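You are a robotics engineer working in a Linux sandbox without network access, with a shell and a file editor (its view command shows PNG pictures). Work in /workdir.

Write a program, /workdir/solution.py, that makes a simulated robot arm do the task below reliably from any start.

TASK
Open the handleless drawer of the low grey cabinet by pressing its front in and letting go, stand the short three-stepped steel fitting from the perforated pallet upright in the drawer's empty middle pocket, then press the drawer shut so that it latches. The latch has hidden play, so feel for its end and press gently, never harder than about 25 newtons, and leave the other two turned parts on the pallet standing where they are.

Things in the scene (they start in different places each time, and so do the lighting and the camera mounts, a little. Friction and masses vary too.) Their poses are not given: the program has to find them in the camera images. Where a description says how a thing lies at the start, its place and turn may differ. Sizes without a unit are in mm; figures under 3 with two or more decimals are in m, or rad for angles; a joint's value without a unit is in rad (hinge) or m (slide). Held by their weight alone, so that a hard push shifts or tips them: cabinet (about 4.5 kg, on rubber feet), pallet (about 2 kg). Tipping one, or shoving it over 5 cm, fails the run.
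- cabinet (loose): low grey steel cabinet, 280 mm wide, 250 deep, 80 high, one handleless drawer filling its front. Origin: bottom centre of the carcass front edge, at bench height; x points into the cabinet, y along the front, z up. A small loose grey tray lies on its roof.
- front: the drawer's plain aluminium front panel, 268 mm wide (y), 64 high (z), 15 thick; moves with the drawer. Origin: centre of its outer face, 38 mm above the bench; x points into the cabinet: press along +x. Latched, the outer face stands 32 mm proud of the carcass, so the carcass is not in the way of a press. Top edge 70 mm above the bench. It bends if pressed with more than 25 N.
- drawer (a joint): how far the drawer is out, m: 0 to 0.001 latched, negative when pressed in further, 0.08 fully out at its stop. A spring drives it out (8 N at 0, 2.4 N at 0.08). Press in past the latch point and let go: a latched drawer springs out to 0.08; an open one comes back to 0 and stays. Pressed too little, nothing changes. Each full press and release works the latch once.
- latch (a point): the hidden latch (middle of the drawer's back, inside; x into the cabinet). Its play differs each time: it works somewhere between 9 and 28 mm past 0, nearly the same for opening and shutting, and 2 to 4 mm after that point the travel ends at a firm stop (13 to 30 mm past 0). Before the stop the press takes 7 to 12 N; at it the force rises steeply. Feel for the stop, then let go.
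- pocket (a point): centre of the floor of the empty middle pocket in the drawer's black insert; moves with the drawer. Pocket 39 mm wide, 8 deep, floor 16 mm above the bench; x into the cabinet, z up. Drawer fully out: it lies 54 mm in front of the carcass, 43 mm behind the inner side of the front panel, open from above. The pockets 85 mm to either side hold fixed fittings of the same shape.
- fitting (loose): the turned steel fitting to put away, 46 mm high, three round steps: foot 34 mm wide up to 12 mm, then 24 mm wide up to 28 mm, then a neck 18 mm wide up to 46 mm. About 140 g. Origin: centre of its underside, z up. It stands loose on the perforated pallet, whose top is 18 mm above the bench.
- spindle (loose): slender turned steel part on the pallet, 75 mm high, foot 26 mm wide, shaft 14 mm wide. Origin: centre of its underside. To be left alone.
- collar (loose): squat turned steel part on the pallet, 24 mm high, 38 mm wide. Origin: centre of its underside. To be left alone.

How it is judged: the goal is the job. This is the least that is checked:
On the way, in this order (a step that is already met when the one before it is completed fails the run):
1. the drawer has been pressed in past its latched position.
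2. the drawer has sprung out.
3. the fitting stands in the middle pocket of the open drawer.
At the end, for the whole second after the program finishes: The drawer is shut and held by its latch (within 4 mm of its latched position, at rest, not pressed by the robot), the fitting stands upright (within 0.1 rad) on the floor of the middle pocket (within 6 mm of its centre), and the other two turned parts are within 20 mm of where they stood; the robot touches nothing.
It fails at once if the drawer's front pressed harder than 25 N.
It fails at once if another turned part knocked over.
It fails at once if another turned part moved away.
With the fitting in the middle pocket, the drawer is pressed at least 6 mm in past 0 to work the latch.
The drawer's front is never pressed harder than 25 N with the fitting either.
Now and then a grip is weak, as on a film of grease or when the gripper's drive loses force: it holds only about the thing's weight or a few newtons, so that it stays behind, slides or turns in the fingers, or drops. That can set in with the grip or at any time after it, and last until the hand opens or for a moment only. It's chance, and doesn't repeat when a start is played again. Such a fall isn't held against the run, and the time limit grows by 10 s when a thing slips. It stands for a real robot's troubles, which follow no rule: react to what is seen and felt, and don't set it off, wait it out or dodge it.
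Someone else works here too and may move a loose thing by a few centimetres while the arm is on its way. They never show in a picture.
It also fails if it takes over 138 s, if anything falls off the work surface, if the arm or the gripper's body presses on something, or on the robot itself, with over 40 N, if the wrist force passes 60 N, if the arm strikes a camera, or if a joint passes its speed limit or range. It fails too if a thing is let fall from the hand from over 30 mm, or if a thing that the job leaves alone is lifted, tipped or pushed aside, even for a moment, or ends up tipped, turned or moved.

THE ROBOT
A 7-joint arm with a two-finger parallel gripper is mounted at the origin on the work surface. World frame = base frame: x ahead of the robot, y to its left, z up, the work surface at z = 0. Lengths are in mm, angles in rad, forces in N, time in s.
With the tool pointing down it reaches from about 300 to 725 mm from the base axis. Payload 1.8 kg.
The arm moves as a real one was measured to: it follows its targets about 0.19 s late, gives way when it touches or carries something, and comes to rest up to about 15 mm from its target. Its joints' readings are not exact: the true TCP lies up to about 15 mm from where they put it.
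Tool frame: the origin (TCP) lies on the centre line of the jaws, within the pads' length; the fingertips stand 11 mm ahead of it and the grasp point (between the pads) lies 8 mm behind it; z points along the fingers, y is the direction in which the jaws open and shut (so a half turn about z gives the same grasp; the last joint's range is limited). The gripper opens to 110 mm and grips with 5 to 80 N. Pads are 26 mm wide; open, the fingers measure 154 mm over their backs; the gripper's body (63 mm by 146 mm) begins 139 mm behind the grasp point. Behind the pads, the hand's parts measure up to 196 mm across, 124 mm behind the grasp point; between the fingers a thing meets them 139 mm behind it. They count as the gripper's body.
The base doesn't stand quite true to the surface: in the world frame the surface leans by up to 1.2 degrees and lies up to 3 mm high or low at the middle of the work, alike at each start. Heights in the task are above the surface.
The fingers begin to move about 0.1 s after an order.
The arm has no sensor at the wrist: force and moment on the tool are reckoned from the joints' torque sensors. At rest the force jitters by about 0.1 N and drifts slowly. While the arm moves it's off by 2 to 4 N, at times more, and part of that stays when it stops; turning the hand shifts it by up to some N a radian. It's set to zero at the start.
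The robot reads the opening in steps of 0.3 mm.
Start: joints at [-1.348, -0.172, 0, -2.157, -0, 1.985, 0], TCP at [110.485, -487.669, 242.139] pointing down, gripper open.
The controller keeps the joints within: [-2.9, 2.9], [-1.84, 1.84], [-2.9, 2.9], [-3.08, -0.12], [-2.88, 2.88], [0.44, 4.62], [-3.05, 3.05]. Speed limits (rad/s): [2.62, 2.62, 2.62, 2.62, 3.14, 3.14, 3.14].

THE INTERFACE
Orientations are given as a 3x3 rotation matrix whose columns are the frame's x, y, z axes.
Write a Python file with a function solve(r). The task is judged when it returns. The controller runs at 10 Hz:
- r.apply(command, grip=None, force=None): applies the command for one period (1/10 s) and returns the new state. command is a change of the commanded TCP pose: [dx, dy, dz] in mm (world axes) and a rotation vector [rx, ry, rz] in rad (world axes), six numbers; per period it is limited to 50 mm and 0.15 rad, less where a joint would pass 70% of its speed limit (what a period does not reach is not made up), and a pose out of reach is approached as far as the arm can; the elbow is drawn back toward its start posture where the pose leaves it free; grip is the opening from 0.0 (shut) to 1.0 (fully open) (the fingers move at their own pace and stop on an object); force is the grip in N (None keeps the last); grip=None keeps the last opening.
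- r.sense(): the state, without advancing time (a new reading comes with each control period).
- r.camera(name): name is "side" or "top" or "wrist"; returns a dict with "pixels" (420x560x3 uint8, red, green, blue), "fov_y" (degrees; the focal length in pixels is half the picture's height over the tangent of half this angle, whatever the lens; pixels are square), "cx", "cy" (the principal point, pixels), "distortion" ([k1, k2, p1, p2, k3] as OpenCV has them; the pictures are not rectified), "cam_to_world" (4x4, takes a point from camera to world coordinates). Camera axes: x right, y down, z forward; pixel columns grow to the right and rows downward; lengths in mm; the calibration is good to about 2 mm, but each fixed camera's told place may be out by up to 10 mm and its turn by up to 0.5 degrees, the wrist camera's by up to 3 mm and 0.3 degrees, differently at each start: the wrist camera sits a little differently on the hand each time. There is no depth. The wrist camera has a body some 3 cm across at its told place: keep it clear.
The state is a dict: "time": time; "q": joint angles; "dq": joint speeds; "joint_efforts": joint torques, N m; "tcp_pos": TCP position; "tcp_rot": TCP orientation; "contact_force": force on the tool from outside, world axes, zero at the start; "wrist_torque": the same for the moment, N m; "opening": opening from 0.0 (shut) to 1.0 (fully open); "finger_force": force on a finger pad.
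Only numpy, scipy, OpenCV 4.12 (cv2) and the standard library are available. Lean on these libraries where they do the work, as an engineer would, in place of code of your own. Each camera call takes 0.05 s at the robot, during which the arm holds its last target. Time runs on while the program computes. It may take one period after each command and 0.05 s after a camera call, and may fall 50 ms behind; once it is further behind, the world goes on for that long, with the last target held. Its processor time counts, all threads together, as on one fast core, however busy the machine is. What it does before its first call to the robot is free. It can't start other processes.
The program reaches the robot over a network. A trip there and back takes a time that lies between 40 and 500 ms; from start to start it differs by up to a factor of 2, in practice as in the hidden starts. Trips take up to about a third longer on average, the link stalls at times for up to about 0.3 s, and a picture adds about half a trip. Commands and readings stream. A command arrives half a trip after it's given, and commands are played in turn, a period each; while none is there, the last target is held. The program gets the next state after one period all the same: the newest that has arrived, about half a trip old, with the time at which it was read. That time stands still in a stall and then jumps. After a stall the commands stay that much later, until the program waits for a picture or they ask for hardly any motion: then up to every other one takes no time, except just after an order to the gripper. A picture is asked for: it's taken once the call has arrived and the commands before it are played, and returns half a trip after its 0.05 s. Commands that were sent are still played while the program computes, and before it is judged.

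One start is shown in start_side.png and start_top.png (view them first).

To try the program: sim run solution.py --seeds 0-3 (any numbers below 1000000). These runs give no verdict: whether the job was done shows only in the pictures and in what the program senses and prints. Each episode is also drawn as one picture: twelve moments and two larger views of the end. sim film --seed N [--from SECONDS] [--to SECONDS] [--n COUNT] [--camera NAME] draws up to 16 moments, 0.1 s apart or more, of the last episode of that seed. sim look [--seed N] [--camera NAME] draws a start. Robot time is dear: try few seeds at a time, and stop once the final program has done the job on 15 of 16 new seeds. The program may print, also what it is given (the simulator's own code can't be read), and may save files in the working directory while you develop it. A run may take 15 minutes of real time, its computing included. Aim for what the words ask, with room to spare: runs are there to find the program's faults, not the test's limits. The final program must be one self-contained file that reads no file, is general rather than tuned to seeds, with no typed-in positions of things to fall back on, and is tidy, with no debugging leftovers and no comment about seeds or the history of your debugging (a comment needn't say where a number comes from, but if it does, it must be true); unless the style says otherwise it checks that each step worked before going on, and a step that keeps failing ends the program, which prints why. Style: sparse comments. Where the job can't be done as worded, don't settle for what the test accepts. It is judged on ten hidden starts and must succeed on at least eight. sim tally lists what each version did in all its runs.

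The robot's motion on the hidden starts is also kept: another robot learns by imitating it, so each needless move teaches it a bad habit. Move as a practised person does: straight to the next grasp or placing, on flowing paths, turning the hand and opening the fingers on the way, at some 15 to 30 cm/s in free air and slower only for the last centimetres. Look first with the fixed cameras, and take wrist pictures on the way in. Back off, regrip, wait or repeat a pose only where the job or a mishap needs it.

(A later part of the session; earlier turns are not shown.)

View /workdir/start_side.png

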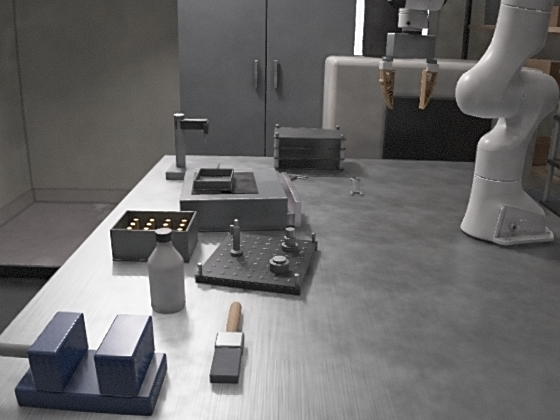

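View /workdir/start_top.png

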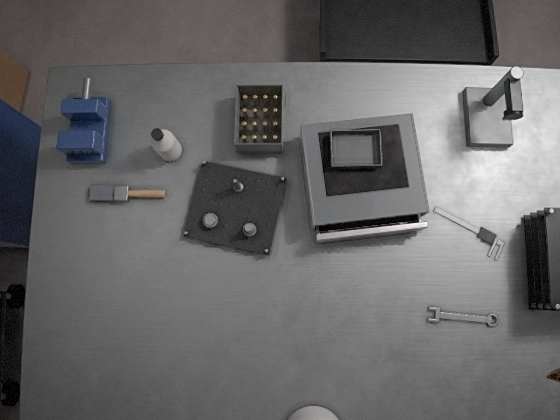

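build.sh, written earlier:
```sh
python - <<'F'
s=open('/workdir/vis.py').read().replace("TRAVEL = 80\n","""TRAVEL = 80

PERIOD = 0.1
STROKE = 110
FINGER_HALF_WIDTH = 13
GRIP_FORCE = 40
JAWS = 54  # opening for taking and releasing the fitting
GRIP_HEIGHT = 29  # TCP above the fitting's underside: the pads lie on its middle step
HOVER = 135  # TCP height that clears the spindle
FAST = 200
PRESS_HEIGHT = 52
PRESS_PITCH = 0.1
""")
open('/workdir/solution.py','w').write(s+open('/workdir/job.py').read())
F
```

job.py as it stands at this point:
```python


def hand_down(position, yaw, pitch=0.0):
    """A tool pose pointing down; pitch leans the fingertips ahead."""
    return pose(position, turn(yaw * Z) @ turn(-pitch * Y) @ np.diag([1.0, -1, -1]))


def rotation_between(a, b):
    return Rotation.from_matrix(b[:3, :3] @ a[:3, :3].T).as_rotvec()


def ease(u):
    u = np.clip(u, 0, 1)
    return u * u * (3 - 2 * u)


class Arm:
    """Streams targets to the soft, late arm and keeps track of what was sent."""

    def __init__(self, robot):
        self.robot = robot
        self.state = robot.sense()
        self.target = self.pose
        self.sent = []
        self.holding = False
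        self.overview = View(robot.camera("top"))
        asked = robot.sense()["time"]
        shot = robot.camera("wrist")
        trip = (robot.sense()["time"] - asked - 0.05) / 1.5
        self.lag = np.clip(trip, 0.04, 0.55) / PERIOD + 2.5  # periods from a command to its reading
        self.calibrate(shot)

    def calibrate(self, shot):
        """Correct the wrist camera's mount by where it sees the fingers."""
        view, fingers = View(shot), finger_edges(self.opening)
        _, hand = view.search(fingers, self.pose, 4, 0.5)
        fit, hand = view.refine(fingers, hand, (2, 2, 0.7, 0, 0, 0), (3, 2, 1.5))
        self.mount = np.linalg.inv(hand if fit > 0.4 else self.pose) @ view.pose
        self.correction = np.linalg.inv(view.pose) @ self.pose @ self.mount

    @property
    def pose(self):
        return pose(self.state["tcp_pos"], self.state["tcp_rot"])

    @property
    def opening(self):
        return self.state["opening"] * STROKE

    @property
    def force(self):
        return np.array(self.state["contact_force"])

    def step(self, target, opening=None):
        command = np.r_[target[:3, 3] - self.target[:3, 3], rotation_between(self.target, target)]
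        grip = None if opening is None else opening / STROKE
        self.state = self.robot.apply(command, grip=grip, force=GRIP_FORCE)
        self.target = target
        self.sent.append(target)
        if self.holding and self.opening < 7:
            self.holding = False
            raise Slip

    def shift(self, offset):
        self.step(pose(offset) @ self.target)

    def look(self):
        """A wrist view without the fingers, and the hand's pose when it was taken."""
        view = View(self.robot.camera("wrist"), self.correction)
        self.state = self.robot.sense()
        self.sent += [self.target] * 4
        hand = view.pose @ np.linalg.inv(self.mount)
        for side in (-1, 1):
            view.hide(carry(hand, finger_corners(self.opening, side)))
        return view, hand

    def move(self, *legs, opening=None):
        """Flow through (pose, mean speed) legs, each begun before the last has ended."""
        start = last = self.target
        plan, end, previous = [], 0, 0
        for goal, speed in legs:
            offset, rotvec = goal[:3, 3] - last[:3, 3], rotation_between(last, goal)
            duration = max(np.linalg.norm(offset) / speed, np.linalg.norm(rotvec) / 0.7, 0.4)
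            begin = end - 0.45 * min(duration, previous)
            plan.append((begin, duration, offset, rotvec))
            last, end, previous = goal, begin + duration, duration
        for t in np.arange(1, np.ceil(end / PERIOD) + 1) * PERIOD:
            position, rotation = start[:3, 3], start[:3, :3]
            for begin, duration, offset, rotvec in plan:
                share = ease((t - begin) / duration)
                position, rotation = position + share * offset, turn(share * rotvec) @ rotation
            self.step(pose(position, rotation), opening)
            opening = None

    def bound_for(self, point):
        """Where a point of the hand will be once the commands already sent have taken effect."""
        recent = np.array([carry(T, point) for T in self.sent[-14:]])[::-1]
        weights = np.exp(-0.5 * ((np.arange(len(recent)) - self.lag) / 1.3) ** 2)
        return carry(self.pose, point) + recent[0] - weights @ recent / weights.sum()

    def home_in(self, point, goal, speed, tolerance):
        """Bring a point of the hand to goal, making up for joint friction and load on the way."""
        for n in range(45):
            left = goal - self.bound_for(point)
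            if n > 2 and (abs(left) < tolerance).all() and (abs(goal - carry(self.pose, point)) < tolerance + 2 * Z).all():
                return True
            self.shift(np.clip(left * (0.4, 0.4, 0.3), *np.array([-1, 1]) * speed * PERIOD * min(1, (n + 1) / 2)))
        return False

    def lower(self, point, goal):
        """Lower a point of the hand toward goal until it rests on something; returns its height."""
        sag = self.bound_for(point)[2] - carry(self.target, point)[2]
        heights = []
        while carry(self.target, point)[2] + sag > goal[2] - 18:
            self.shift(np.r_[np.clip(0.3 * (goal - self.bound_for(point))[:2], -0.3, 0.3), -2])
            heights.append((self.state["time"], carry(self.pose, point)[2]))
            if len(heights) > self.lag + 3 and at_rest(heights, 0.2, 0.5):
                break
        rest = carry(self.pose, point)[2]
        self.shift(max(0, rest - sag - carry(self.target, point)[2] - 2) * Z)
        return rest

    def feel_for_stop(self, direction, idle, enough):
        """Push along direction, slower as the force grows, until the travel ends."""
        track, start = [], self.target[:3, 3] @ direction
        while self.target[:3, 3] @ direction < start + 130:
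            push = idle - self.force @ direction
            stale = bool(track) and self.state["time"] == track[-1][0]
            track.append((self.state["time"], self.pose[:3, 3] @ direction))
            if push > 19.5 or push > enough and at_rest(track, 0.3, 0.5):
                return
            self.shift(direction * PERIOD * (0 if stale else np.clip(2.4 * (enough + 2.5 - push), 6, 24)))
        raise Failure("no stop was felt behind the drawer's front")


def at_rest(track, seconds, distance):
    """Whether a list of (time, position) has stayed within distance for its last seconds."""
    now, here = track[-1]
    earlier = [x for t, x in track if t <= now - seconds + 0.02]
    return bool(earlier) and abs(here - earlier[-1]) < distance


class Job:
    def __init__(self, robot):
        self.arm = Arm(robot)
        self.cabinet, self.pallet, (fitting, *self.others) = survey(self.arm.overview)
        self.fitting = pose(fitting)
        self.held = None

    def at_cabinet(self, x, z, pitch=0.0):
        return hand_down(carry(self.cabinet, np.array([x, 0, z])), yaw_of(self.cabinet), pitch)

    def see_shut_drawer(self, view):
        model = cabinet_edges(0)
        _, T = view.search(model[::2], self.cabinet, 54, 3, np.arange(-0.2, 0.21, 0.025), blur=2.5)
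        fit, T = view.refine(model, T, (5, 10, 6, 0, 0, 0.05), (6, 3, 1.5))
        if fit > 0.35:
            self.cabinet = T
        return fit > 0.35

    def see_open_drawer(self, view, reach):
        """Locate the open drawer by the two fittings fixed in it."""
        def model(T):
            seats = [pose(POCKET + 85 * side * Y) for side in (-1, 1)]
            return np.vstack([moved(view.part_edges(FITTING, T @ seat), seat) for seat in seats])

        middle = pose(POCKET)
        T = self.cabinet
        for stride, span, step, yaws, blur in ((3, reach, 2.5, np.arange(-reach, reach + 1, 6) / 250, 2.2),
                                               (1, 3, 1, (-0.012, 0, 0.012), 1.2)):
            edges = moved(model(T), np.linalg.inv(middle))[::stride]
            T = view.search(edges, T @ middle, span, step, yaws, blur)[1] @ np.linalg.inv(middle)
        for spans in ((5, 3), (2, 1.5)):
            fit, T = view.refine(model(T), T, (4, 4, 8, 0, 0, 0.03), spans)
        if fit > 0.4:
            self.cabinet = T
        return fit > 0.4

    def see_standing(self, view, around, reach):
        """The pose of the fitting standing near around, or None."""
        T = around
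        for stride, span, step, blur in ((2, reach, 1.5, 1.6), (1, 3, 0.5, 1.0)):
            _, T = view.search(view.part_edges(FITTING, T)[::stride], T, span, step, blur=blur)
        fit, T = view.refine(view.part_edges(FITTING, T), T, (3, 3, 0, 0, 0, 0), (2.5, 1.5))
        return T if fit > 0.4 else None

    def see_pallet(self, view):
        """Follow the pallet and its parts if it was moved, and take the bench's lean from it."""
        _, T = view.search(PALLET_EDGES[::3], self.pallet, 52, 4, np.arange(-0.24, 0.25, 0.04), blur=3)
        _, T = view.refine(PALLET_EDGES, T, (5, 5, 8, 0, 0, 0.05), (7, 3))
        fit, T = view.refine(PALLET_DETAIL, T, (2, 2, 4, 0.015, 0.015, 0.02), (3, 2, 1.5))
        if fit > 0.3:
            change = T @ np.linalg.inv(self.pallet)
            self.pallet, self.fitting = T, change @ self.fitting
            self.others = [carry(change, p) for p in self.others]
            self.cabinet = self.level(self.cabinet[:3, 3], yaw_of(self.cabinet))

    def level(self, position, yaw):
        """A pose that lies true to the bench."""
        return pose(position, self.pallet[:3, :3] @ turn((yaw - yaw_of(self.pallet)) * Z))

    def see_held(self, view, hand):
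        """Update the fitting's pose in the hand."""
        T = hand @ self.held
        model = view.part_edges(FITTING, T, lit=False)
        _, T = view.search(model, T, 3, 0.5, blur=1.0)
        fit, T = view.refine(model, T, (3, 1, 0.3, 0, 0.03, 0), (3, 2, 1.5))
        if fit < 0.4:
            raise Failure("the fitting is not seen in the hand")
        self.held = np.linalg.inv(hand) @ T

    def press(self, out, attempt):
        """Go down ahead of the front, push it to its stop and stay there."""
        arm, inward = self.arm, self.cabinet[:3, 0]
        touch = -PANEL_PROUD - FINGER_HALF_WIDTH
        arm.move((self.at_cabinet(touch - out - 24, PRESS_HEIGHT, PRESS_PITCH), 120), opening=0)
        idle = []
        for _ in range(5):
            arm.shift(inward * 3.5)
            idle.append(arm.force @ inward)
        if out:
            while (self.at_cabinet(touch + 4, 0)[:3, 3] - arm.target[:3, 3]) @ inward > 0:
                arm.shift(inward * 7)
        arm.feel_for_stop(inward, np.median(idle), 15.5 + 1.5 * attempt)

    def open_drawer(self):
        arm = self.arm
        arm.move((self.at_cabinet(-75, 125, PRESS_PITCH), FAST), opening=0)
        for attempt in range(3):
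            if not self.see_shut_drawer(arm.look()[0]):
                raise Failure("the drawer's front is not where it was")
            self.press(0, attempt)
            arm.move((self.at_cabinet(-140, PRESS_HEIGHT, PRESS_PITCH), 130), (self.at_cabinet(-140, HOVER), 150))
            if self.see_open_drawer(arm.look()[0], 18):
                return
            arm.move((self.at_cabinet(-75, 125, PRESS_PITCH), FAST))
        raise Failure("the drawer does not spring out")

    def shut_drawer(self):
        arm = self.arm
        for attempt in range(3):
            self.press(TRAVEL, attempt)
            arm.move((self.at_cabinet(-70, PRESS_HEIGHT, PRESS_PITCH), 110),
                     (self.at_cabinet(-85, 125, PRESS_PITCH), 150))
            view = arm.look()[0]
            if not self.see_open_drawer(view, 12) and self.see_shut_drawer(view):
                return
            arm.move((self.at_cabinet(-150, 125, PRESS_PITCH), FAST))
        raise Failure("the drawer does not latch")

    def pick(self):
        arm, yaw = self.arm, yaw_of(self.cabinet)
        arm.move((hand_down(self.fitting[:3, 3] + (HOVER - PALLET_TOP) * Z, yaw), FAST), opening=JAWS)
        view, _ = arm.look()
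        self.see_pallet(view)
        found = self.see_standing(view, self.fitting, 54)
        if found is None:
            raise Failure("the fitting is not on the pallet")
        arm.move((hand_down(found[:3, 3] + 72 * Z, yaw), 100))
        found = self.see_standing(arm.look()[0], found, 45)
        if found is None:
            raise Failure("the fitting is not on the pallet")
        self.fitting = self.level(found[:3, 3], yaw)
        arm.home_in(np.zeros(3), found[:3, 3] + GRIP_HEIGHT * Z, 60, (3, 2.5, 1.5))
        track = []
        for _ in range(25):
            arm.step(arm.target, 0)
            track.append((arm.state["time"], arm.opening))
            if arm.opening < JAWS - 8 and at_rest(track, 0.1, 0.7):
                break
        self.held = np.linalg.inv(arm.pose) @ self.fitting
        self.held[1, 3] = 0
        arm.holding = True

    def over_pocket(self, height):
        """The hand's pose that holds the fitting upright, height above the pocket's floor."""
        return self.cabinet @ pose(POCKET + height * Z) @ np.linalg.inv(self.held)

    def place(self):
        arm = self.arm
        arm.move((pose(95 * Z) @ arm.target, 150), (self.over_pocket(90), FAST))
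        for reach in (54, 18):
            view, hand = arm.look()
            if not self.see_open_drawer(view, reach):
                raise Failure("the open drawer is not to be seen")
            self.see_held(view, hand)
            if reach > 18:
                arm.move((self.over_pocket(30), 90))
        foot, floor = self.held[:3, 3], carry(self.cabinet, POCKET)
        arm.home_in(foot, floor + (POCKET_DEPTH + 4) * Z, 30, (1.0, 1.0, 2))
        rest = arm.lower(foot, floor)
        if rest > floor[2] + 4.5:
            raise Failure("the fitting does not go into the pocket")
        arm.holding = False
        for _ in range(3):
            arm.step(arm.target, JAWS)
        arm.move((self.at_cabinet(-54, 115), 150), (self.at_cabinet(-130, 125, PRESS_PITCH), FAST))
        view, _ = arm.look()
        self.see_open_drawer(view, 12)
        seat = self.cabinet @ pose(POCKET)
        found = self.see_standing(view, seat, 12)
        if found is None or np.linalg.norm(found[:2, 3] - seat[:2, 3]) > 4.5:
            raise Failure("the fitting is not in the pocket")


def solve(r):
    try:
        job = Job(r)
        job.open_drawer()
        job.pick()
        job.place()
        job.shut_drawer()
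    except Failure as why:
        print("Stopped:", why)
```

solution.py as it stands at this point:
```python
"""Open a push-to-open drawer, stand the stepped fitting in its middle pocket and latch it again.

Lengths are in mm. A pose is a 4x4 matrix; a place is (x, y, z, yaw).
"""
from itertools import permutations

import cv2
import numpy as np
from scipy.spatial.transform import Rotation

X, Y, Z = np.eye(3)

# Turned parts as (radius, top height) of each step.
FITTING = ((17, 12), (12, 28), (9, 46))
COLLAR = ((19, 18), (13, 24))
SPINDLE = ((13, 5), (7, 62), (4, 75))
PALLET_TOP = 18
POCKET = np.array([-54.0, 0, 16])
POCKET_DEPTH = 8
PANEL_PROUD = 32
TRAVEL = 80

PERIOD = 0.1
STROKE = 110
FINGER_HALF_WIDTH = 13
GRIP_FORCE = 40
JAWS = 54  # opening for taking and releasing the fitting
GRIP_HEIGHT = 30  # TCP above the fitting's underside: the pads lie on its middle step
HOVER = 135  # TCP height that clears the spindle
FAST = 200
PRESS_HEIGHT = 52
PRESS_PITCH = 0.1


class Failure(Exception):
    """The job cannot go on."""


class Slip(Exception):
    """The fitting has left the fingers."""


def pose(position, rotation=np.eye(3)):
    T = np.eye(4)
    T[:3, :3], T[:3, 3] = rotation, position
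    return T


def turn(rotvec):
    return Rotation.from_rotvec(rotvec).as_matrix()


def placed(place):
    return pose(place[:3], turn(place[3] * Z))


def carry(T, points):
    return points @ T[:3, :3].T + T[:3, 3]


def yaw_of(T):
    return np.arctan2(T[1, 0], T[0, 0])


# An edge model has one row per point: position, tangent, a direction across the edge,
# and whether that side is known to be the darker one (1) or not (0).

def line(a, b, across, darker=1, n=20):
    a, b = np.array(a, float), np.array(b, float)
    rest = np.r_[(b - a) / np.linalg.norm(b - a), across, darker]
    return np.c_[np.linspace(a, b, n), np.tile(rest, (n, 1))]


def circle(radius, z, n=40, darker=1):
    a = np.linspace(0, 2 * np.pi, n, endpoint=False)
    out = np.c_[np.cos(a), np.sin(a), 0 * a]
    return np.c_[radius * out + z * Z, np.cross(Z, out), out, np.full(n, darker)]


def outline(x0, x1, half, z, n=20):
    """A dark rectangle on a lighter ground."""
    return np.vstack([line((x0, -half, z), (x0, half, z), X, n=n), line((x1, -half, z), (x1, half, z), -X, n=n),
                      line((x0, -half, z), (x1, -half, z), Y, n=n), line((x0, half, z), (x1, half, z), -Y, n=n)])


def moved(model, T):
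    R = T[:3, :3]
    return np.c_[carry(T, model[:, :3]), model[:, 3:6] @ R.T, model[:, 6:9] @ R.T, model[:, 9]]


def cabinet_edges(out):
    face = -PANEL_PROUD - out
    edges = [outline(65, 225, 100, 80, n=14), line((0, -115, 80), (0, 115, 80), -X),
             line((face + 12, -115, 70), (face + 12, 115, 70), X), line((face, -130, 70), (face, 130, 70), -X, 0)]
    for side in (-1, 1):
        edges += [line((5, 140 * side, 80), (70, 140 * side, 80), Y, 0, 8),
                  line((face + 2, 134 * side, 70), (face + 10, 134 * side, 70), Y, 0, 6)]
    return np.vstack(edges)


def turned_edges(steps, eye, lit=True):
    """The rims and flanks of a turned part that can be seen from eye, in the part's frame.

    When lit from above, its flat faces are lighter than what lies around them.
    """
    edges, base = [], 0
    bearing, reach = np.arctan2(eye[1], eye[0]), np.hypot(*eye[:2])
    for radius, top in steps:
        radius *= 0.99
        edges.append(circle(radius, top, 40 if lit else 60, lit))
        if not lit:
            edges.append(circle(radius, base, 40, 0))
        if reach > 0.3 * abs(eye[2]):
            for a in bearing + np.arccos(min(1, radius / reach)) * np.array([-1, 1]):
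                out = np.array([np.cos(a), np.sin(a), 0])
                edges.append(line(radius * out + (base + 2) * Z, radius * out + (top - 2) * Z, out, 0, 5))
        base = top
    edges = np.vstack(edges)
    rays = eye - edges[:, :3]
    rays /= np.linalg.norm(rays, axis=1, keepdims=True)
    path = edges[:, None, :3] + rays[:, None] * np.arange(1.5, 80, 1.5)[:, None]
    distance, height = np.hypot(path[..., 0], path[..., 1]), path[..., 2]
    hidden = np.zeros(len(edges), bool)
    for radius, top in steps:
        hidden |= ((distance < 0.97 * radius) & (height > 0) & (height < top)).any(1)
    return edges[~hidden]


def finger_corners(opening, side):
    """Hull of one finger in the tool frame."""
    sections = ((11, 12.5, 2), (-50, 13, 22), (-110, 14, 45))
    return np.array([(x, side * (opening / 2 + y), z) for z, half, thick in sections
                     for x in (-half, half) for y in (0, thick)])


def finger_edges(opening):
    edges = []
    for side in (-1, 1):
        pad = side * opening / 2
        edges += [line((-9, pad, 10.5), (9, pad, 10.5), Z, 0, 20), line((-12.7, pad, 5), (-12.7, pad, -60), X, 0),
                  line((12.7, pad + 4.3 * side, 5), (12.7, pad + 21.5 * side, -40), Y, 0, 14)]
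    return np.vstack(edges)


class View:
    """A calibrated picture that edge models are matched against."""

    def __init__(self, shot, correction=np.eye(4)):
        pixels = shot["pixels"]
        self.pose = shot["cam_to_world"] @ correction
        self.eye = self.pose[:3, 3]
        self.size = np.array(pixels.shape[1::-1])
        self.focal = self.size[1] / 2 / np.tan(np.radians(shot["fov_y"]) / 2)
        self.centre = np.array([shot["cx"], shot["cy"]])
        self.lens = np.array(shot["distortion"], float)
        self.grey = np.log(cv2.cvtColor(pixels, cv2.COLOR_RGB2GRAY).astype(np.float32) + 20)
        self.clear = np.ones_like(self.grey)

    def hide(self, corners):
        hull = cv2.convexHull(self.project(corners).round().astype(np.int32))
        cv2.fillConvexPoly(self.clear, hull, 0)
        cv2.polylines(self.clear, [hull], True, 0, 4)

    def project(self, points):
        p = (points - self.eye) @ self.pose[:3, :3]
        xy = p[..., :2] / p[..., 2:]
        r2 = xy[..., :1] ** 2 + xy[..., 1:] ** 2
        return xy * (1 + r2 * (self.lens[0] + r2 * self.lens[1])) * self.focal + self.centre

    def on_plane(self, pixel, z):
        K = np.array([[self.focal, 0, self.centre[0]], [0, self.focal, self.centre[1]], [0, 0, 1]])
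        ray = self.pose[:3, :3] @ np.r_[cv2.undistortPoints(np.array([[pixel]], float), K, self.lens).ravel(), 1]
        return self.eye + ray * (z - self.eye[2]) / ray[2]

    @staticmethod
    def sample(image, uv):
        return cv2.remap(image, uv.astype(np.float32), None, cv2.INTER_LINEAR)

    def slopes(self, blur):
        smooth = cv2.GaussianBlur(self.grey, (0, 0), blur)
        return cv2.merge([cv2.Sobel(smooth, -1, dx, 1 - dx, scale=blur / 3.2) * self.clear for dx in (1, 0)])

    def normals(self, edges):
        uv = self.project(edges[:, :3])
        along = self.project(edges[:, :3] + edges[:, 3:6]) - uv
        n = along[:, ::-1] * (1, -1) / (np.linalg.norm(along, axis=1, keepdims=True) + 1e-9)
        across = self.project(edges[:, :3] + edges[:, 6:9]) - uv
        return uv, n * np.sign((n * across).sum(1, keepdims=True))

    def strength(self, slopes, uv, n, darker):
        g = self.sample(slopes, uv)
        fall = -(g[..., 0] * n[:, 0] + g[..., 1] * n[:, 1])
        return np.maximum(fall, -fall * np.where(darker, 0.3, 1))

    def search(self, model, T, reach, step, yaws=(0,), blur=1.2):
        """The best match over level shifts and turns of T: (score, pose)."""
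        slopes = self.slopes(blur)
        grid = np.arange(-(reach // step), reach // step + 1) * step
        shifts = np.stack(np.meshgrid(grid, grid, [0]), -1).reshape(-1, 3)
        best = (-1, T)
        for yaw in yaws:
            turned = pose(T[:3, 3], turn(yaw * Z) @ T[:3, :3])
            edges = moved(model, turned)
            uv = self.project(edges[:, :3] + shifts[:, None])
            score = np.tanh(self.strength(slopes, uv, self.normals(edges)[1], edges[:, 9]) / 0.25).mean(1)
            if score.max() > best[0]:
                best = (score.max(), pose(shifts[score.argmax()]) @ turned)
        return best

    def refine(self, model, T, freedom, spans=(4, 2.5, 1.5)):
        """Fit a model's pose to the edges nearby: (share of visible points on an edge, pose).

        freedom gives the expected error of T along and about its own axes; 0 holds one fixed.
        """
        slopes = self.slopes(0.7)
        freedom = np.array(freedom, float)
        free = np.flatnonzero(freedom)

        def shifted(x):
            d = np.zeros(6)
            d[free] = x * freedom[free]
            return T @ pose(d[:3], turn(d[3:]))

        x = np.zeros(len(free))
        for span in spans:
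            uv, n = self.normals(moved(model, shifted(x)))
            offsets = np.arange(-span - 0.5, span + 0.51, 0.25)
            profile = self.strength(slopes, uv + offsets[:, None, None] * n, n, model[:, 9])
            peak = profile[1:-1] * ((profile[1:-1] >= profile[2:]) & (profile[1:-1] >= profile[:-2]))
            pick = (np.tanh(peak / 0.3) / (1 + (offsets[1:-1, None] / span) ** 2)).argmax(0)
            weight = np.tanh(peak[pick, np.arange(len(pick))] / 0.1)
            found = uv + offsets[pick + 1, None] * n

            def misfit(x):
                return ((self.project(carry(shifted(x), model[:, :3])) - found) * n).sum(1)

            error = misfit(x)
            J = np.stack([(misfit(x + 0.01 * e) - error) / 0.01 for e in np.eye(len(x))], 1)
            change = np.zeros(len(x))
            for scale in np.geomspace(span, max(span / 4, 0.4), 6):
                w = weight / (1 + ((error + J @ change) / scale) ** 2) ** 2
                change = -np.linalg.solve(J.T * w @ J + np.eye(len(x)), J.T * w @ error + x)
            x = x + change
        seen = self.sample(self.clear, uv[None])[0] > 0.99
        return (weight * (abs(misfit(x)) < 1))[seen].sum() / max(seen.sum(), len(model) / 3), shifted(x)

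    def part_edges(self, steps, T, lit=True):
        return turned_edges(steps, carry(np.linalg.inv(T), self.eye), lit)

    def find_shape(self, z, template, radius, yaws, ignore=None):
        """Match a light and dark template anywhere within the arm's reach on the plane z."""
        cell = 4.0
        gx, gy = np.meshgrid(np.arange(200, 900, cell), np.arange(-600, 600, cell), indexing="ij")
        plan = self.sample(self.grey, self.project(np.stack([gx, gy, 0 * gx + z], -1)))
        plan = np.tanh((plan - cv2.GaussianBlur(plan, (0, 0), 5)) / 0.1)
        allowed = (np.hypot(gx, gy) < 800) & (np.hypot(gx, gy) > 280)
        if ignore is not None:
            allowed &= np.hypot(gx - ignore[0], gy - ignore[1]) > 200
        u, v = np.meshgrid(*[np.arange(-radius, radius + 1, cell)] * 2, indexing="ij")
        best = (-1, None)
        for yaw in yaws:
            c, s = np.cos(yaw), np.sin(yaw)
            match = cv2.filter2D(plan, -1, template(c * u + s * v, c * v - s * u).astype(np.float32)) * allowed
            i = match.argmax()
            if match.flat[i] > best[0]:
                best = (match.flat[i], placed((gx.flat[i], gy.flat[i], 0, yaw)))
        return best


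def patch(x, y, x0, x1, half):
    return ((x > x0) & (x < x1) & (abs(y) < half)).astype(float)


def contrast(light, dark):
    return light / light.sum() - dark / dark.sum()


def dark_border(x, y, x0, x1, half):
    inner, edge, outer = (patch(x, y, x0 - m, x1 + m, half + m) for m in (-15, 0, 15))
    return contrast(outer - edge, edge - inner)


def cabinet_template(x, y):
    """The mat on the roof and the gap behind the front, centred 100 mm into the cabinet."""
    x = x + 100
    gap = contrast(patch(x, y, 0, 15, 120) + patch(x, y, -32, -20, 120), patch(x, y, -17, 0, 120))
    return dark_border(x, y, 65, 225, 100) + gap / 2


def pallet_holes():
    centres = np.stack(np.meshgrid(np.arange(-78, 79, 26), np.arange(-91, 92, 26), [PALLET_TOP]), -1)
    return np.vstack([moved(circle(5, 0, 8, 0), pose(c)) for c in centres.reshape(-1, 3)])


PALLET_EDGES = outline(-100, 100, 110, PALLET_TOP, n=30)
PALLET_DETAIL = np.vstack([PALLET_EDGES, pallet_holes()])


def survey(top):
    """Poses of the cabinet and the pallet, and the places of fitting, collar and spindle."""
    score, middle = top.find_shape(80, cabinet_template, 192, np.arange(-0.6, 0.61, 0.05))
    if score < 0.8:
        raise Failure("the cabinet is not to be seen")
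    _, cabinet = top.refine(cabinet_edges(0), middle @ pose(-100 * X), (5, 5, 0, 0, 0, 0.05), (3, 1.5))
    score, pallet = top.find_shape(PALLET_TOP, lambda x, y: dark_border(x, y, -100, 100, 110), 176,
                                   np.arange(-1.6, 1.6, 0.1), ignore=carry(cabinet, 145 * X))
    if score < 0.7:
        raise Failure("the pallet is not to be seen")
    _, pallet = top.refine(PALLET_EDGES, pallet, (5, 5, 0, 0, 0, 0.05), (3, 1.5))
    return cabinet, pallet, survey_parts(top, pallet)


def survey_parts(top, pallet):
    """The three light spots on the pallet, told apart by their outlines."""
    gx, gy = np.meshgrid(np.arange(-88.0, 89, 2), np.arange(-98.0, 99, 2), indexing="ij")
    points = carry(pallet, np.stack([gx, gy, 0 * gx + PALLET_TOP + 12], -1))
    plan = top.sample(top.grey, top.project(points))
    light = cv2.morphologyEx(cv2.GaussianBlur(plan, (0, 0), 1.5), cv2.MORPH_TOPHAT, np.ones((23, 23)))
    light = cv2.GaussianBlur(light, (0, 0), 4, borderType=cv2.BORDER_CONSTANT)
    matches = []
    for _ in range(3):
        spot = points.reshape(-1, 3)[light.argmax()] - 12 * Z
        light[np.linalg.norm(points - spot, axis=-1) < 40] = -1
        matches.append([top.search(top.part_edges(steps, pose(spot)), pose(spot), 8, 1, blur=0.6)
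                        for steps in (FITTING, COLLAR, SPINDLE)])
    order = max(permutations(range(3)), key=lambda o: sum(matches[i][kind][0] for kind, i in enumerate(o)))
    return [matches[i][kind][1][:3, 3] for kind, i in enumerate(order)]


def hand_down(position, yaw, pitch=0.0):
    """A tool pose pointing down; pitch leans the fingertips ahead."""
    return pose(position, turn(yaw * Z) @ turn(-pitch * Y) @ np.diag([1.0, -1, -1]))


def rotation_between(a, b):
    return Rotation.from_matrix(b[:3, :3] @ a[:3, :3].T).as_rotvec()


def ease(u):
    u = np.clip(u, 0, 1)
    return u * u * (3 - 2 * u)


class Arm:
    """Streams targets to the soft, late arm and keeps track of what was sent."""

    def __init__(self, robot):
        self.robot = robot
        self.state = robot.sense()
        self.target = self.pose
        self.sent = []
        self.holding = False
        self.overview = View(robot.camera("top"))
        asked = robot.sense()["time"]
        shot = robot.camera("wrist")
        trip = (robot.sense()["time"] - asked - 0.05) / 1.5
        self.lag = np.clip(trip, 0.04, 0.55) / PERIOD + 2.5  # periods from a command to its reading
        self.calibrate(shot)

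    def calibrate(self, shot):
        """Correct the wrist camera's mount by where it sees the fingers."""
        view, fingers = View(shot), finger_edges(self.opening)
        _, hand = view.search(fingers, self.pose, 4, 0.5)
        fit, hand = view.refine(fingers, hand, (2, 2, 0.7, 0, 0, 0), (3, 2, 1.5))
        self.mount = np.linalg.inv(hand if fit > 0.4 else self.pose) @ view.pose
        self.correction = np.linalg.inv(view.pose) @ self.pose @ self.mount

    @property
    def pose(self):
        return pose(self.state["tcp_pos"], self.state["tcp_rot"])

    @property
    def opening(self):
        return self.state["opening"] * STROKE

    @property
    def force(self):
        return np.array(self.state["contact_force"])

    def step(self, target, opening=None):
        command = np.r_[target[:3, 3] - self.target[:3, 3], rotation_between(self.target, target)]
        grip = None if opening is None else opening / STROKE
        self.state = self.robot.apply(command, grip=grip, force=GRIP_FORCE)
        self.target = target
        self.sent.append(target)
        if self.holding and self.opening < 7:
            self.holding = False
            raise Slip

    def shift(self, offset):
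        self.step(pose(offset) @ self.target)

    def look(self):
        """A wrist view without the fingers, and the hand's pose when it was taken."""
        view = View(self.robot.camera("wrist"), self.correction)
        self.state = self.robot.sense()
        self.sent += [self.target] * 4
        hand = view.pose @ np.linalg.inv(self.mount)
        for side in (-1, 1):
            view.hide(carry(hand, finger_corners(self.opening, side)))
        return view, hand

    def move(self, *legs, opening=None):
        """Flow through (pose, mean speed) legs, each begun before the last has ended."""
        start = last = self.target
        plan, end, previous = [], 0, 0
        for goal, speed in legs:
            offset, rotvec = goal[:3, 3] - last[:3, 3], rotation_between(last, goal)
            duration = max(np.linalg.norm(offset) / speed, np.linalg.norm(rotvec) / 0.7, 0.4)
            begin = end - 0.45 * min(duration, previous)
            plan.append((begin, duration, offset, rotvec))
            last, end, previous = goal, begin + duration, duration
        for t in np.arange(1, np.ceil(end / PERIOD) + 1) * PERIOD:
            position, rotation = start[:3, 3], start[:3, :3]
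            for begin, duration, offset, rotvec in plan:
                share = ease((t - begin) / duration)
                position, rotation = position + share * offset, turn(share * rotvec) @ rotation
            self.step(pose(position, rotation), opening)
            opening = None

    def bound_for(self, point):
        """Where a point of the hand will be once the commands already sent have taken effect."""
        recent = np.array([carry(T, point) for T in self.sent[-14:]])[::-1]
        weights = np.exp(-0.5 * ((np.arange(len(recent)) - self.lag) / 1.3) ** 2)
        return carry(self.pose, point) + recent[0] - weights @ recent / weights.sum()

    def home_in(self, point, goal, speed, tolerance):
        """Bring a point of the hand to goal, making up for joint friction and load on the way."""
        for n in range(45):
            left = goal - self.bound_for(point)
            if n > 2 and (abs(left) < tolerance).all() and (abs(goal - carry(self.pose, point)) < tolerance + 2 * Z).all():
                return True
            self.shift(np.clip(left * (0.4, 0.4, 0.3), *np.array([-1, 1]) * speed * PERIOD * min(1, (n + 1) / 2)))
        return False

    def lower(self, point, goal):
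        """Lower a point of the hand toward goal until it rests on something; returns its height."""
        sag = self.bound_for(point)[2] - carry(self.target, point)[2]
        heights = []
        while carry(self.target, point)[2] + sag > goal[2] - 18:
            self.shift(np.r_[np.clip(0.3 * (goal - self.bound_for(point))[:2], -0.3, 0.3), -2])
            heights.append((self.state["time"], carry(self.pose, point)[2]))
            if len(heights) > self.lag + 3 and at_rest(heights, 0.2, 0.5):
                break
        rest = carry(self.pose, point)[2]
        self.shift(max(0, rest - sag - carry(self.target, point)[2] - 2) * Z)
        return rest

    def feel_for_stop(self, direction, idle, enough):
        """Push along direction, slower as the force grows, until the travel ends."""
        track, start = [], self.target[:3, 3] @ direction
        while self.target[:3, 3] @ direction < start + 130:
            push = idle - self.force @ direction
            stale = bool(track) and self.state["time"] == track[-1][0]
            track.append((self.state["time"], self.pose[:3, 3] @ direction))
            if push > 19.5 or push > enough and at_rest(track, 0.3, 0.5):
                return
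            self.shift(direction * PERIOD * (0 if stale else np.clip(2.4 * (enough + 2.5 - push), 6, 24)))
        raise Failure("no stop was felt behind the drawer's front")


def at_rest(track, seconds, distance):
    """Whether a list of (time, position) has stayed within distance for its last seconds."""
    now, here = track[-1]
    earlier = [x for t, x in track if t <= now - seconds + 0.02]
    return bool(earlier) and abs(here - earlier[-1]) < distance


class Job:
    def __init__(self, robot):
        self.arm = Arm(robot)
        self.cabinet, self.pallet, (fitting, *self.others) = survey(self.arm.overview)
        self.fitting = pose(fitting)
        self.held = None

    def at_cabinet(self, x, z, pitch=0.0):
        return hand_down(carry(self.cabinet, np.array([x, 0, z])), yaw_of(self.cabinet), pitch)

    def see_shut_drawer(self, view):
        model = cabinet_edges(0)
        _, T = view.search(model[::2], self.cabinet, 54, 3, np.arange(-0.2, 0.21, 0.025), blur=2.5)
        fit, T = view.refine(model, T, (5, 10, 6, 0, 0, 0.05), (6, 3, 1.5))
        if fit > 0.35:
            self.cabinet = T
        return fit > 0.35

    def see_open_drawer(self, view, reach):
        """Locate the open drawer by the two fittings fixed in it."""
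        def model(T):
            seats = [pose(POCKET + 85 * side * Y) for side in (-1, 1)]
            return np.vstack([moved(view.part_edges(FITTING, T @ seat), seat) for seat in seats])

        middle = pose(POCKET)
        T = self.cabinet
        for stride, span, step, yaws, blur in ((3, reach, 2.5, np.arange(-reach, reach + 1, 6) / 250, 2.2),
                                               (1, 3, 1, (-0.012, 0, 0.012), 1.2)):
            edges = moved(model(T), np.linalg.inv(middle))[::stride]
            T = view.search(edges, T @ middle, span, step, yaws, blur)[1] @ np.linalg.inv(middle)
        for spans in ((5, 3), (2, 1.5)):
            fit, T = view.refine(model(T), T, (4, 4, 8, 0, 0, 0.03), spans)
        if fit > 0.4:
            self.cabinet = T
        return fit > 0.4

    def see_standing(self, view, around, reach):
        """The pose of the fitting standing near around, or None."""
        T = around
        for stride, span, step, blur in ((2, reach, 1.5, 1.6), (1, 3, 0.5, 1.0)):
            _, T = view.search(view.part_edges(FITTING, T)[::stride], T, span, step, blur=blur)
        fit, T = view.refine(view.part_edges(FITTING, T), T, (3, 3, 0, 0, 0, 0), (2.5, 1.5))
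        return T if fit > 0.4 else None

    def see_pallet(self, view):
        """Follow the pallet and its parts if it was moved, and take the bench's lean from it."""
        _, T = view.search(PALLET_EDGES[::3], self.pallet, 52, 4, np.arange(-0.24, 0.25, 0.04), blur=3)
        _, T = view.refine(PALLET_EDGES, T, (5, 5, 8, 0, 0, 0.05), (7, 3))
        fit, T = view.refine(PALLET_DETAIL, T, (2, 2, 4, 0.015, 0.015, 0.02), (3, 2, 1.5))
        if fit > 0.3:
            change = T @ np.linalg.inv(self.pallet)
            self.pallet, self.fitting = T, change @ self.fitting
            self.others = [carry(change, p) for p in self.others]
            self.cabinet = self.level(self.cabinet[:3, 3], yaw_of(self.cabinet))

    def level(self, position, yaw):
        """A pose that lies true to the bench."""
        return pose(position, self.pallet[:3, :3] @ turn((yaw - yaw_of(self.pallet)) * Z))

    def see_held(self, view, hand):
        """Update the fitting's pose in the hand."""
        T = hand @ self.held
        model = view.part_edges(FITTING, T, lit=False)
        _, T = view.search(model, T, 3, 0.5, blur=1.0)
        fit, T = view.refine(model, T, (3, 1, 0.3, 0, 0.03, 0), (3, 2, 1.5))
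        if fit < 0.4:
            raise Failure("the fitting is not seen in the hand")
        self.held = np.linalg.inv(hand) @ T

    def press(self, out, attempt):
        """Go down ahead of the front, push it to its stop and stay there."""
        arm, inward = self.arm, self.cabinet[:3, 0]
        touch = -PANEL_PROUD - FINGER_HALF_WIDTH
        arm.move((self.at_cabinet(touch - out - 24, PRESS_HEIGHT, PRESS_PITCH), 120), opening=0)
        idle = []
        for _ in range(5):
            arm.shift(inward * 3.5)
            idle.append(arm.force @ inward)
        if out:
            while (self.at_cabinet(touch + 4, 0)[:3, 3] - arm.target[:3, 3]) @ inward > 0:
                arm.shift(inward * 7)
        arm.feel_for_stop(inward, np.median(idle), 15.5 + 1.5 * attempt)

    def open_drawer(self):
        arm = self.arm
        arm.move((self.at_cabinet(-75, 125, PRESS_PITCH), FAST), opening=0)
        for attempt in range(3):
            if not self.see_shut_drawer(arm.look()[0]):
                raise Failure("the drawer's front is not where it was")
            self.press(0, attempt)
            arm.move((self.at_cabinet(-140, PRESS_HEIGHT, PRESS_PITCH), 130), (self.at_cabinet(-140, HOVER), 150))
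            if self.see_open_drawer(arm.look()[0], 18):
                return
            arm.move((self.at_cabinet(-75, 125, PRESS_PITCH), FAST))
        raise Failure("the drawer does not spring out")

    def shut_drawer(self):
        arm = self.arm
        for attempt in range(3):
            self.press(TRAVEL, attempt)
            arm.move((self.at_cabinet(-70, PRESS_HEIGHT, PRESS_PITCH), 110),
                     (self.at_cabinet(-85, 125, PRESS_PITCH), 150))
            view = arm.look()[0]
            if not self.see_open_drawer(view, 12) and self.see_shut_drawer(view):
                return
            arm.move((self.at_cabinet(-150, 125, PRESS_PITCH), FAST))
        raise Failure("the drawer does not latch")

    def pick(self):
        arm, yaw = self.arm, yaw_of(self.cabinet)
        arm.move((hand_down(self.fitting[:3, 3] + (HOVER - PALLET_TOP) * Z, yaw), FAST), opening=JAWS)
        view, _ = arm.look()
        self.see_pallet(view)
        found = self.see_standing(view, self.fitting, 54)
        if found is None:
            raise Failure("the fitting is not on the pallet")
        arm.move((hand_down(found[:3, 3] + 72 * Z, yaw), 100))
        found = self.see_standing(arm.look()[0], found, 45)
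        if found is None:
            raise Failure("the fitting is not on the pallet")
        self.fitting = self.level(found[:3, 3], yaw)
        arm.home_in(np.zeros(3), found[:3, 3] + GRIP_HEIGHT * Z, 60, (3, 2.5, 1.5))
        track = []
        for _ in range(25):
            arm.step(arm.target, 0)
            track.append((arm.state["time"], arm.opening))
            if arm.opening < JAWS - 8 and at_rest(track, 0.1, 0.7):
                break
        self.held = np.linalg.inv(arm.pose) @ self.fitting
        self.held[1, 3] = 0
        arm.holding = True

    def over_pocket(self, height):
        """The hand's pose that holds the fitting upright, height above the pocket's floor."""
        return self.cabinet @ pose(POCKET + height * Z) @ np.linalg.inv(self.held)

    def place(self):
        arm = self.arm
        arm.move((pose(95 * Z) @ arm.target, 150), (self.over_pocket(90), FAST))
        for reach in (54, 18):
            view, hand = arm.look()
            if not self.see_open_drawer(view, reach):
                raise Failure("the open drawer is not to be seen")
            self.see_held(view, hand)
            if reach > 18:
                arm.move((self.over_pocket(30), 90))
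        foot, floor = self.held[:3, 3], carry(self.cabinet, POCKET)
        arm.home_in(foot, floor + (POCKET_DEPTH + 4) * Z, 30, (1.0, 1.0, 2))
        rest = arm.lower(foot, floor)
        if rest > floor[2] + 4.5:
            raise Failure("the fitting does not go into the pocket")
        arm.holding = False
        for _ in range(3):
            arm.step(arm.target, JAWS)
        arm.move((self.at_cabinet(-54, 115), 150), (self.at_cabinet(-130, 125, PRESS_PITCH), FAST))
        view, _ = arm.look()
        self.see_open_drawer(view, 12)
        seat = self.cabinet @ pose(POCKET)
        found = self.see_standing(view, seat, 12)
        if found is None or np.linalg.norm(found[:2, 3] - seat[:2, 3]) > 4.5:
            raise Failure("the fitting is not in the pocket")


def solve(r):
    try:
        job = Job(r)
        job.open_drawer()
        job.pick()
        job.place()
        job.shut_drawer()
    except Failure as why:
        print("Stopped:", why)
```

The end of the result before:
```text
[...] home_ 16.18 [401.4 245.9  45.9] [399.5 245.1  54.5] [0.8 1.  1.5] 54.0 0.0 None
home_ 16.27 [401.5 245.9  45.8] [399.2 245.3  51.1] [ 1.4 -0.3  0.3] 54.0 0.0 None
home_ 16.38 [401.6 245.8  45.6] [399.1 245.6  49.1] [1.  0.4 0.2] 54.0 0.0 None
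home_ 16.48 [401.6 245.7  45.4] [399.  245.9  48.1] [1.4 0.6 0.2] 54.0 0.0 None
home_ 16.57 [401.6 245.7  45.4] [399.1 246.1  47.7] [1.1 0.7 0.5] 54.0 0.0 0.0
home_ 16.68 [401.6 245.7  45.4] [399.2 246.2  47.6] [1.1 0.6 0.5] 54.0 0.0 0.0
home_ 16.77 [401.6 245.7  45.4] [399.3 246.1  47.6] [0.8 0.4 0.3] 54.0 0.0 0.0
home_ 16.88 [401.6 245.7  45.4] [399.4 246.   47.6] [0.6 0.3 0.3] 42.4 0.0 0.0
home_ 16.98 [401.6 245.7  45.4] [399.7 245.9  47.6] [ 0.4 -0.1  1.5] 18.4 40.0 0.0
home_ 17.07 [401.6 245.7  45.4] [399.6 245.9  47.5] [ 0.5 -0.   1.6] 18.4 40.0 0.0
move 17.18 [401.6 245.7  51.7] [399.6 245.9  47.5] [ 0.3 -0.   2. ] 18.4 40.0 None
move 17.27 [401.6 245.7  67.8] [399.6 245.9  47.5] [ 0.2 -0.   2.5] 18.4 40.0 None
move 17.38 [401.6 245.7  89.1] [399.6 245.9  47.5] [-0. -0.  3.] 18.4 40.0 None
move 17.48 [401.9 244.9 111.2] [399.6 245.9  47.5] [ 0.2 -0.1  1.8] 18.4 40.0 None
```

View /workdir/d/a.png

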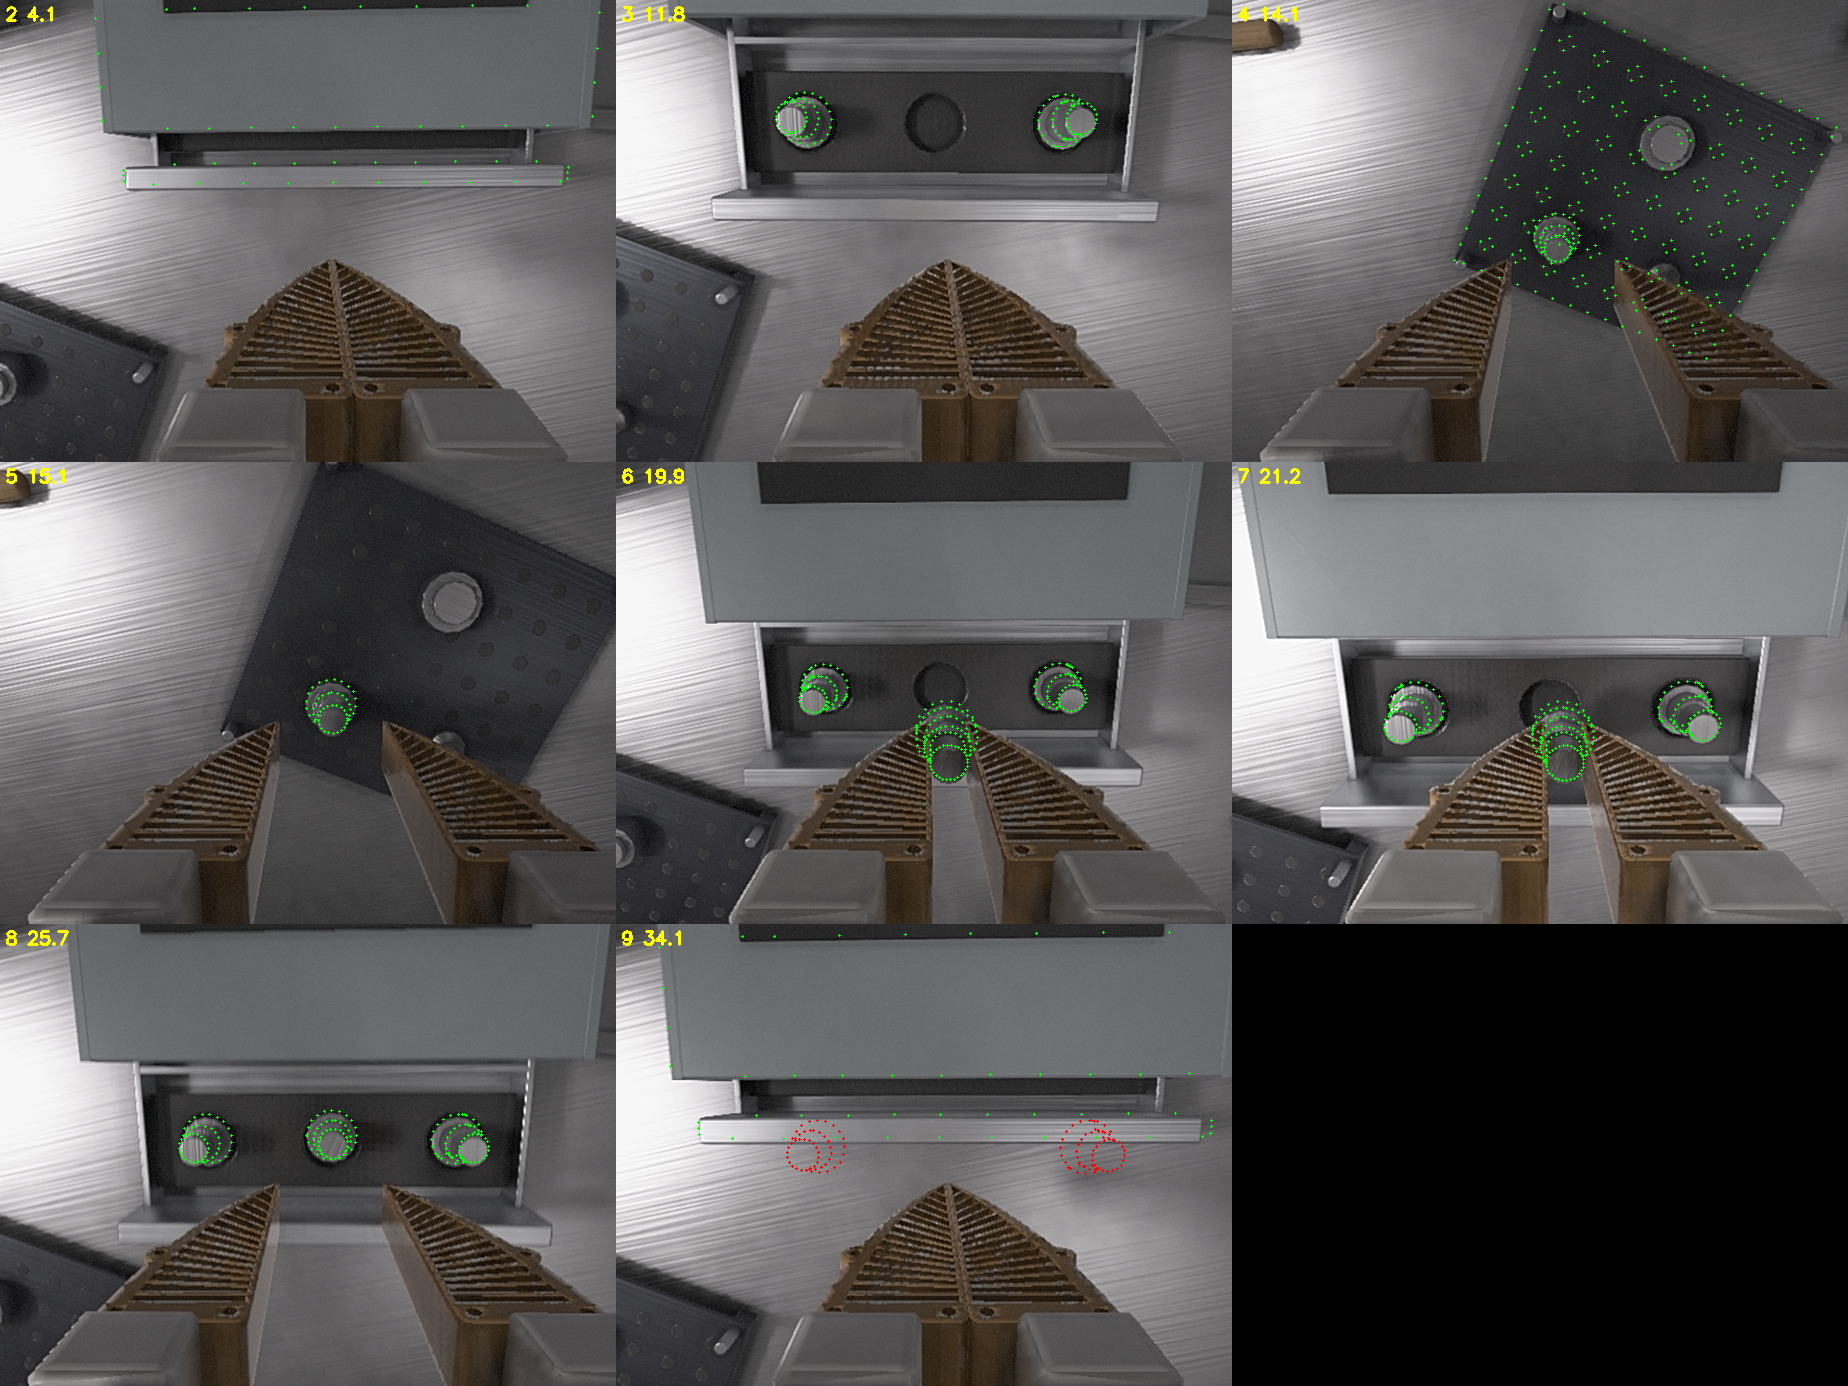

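```bash
cd /workdir; python - <<'E'
s=open('job.py').read()
def rep(a,b,new):
    global s
    i=s.index(a);j=s.index(b,i);s=s[:i]+new+s[j:]
rep('    def lower','    def feel_for','''    def lower(self, point, goal, rim=0):
        """Steer a point of the hand down to goal, lined up by rim above it, until it rests on something."""
        sag = self.bound_for(point)[2] - carry(self.target, point)[2]
        heights, floor_in = [], self.lag + 3
        for n in range(70):
            left = goal - self.bound_for(point)
            gap = -left[2] - rim - 2
            lined_up = np.hypot(*left[:2]) < 1.2 or gap < -1 or not rim or n > 35
            drop = np.clip(0.2 * gap, 1.8 if lined_up else 0.3, 5)
            steer = np.clip(0.35 * left[:2], -2, 2) if gap > -4 else np.clip(0.2 * left[:2], -0.2, 0.2)
            self.shift(np.r_[steer, -drop])
            heights.append((self.state["time"], carry(self.pose, point)[2]))
            floor_in = floor_in - 1 if lined_up and gap < 2 else self.lag + 3
            if floor_in < 0 and at_rest(heights, 0.2, 0.5) or carry(self.target, point)[2] + sag < goal[2] - 30:
                break
        rest = carry(self.pose, point)
        self.shift(max(0, rest[2] - sag - carry(self.target, point)[2] - 2) * Z)
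        return rest

''')
s=s.replace("arm.move((self.over_pocket(30), 90))","arm.move((pose((arm.target - hand)[:3, 3] * (0.7, 0.7, 0)) @ self.over_pocket(42), 90))")
s=s.replace('''        arm.home_in(foot, floor + (POCKET_DEPTH + 4) * Z, 30, (1.0, 1.0, 2))
        rest = arm.lower(foot, floor)
        if rest > ''','''        rest = arm.lower(foot, floor, POCKET_DEPTH)
        if rest[2] > ''')
s=s.replace("arm.move((self.at_cabinet(-54, 115), 150), (","arm.move((pose(75 * Z) @ arm.target, 130), (").replace("self.at_cabinet(-70, PRESS_HEIGHT, PRESS_PITCH), 110","self.at_cabinet(-85, PRESS_HEIGHT, PRESS_PITCH), 110").replace("self.opening < 7","self.opening < 5")
open('job.py','w').write(s)
E
sed -i 's/^GRIP_HEIGHT = 30 /GRIP_HEIGHT = 28 /' build.sh; sh build.sh
cat > hook.py <<'E'
import time
J,A=S['Job'],S['Arm']
def solve(rr):
    j=J(rr); j.open_drawer(); j.pick(); a=j.arm
    n=[int(abs(j.cabinet[0,3])*1000)%4]; n=[[10,16,22,29][n[0]]]; P('drop at',n)
    st=a.step
    def step(t,opening=None):
        n[0]-=1
        if n[0]==0: opening=40
        st(t,opening)
        if n[0]==-5: raise S['Slip']
    a.step=step
    try: j.place()
    except S['Slip']:
        a.holding=False
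        p=a.pose[:3,3];P(p);y=S['yaw_of'](j.cabinet)
        a.move((S['hand_down']([p[0]-60,p[1],190],y),200),opening=110)
        a.look();a.look();a.look();rr.camera('top')
        import pickle; pickle.dump((j.cabinet,j.pallet,j.others,a.mount,a.correction,p),open('/workdir/d/drop_%d.pkl'%len(w.log),'wb'))
S['solve']=solve
E
sim run dev.py --seeds 4-9 | grep -v -E "shut|standing|survey|picture"
```

```text
seed 4: ran (22.57 s, 0.38 s of it while the program computed)
  peaks (forces smoothed over 0.04 s; joint_speed as a share of its limit): {'wrist_N': 18.46, 'joint_speed': 0.27}
  printed:
      9.4 stop 4.1s idle 3.6 push 16.1 [ 589.  -187.5   50.6]
     11.5 open True 0.81 [ 606.2 -191.3    0.5] -0.224
     13.7 pallet 0.60 [472.9 183.6  -3.5] exp [519.3 171.2  15.1]
     16.7 home True 1.9s [ 0.6 -1.2  3.2]
     17.3 drop at [10]
     18.8 [546.7  31.8 131.9]
    /workdir/d/r_18665841234.pkl
seed 5: ran (23.77 s, 0.3 s of it while the program computed)
  peaks (forces smoothed over 0.04 s; joint_speed as a share of its limit): {'wrist_N': 17.76, 'joint_speed': 0.29}
  printed:
      9.4 stop 3.8s idle 0.2 push 15.9 [ 511.  -180.5   49.5]
     11.6 open True 0.69 [ 537.3 -187.5    0.4] -0.140
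     13.9 pallet 0.33 [521.3 129.   -1. ] exp [564.6 109.4  17.4]
     16.9 home True 1.8s [ 2.1 -0.4  3.4]
     17.6 drop at [10]
     19.1 [548.6   1.1 132.8]
    /workdir/d/r_18665946037.pkl
seed 6: ran (28.68 s, 0.48 s of it while the program computed)
  peaks (forces smoothed over 0.04 s; joint_speed as a share of its limit): {'wrist_N': 18.96, 'joint_speed': 0.3}
  printed:
      9.8 stop 4.0s idle -5.0 push 15.9 [544.6 -82.6  53.5]
     12.0 open True 0.74 [569.3 -87.7   3.4] -0.093
     14.6 pallet 0.54 [522.3 288.2   0.3] exp [569.2 282.9  19.1]
     18.5 home True 2.8s [ 1.6 -2.5  0.5]
     19.4 drop at [29]
     22.6 open True 0.88 [570.3 -89.2   5. ] -0.098
     22.6 held 0.77 [-2.2  0.5 27.7] [-2.7  1.5] op 19.2
     23.7 open True 0.86 [570.4 -88.3   4.8] -0.096
     23.7 held 0.58 [-2.1  0.4 27.6] [-3.1  1.5] op 39.8
     24.2 [513.6 -85.1  87.5]
    /workdir/d/r_18674098150.pkl
seed 7: ran (26.02 s, 0.38 s of it while the program computed)
  peaks (forces smoothed over 0.04 s; joint_speed as a share of its limit): {'wrist_N': 19.58, 'joint_speed': 0.31}
  printed:
      9.2 stop 3.7s idle -3.0 push 16.0 [ 449.8 -170.4   50.2]
     11.5 open True 0.80 [ 476.8 -176.7    1.1] -0.158
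     14.7 pallet 0.39 [492.2 284.7   0. ] exp [448.  329.7  17.6]
     17.6 home True 1.7s [-0.1 -1.2  3.1]
     18.4 drop at [22]
     21.1 [433.3 -54.2 133.2]
    /workdir/d/r_18669837600.pkl
seed 8: ran (26.52 s, 0.57 s of it while the program computed)
  peaks (forces smoothed over 0.04 s; joint_speed as a share of its limit): {'wrist_N': 18.62, 'joint_speed': 0.3}
  printed:
      9.5 stop 3.8s idle 4.8 push 16.3 [ 500.1 -183.3   51.5]
     11.8 open True 0.69 [ 523.  -190.5    3. ] -0.139
     14.3 pallet 0.56 [414.1 185.1  -1.8] exp [456.4 178.7  16.6]
     17.3 home True 1.7s [0.6 0.6 3.2]
     18.1 drop at [22]
     21.1 open True 0.77 [ 523.3 -192.2    3.4] -0.148
     21.1 held 0.60 [-1.  -0.3 30.2] [-4.4 -0.5] op 39.8
     21.6 [ 470.2 -181.1  136.1]
    /workdir/d/r_18701469102.pkl
seed 9: ran (25.99 s, 0.29 s of it while the program computed)
  peaks (forces smoothed over 0.04 s; joint_speed as a share of its limit): {'wrist_N': 17.79, 'joint_speed': 0.27}
  printed:
     10.2 stop 4.3s idle -1.9 push 15.6 [ 569.  -156.5   56.7]
     12.6 open True 0.67 [ 581.9 -160.1    3.3] 0.084
     15.4 pallet 0.30 [544.3 278.    5.5] exp [518.9 219.4  23.5]
     18.4 home True 1.7s [ 0.9 -0.3  3.4]
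     19.2 drop at [10]
     20.7 [534.9 147.4 141.3]
    /workdir/d/r_18703436248.pkl
6 run
```

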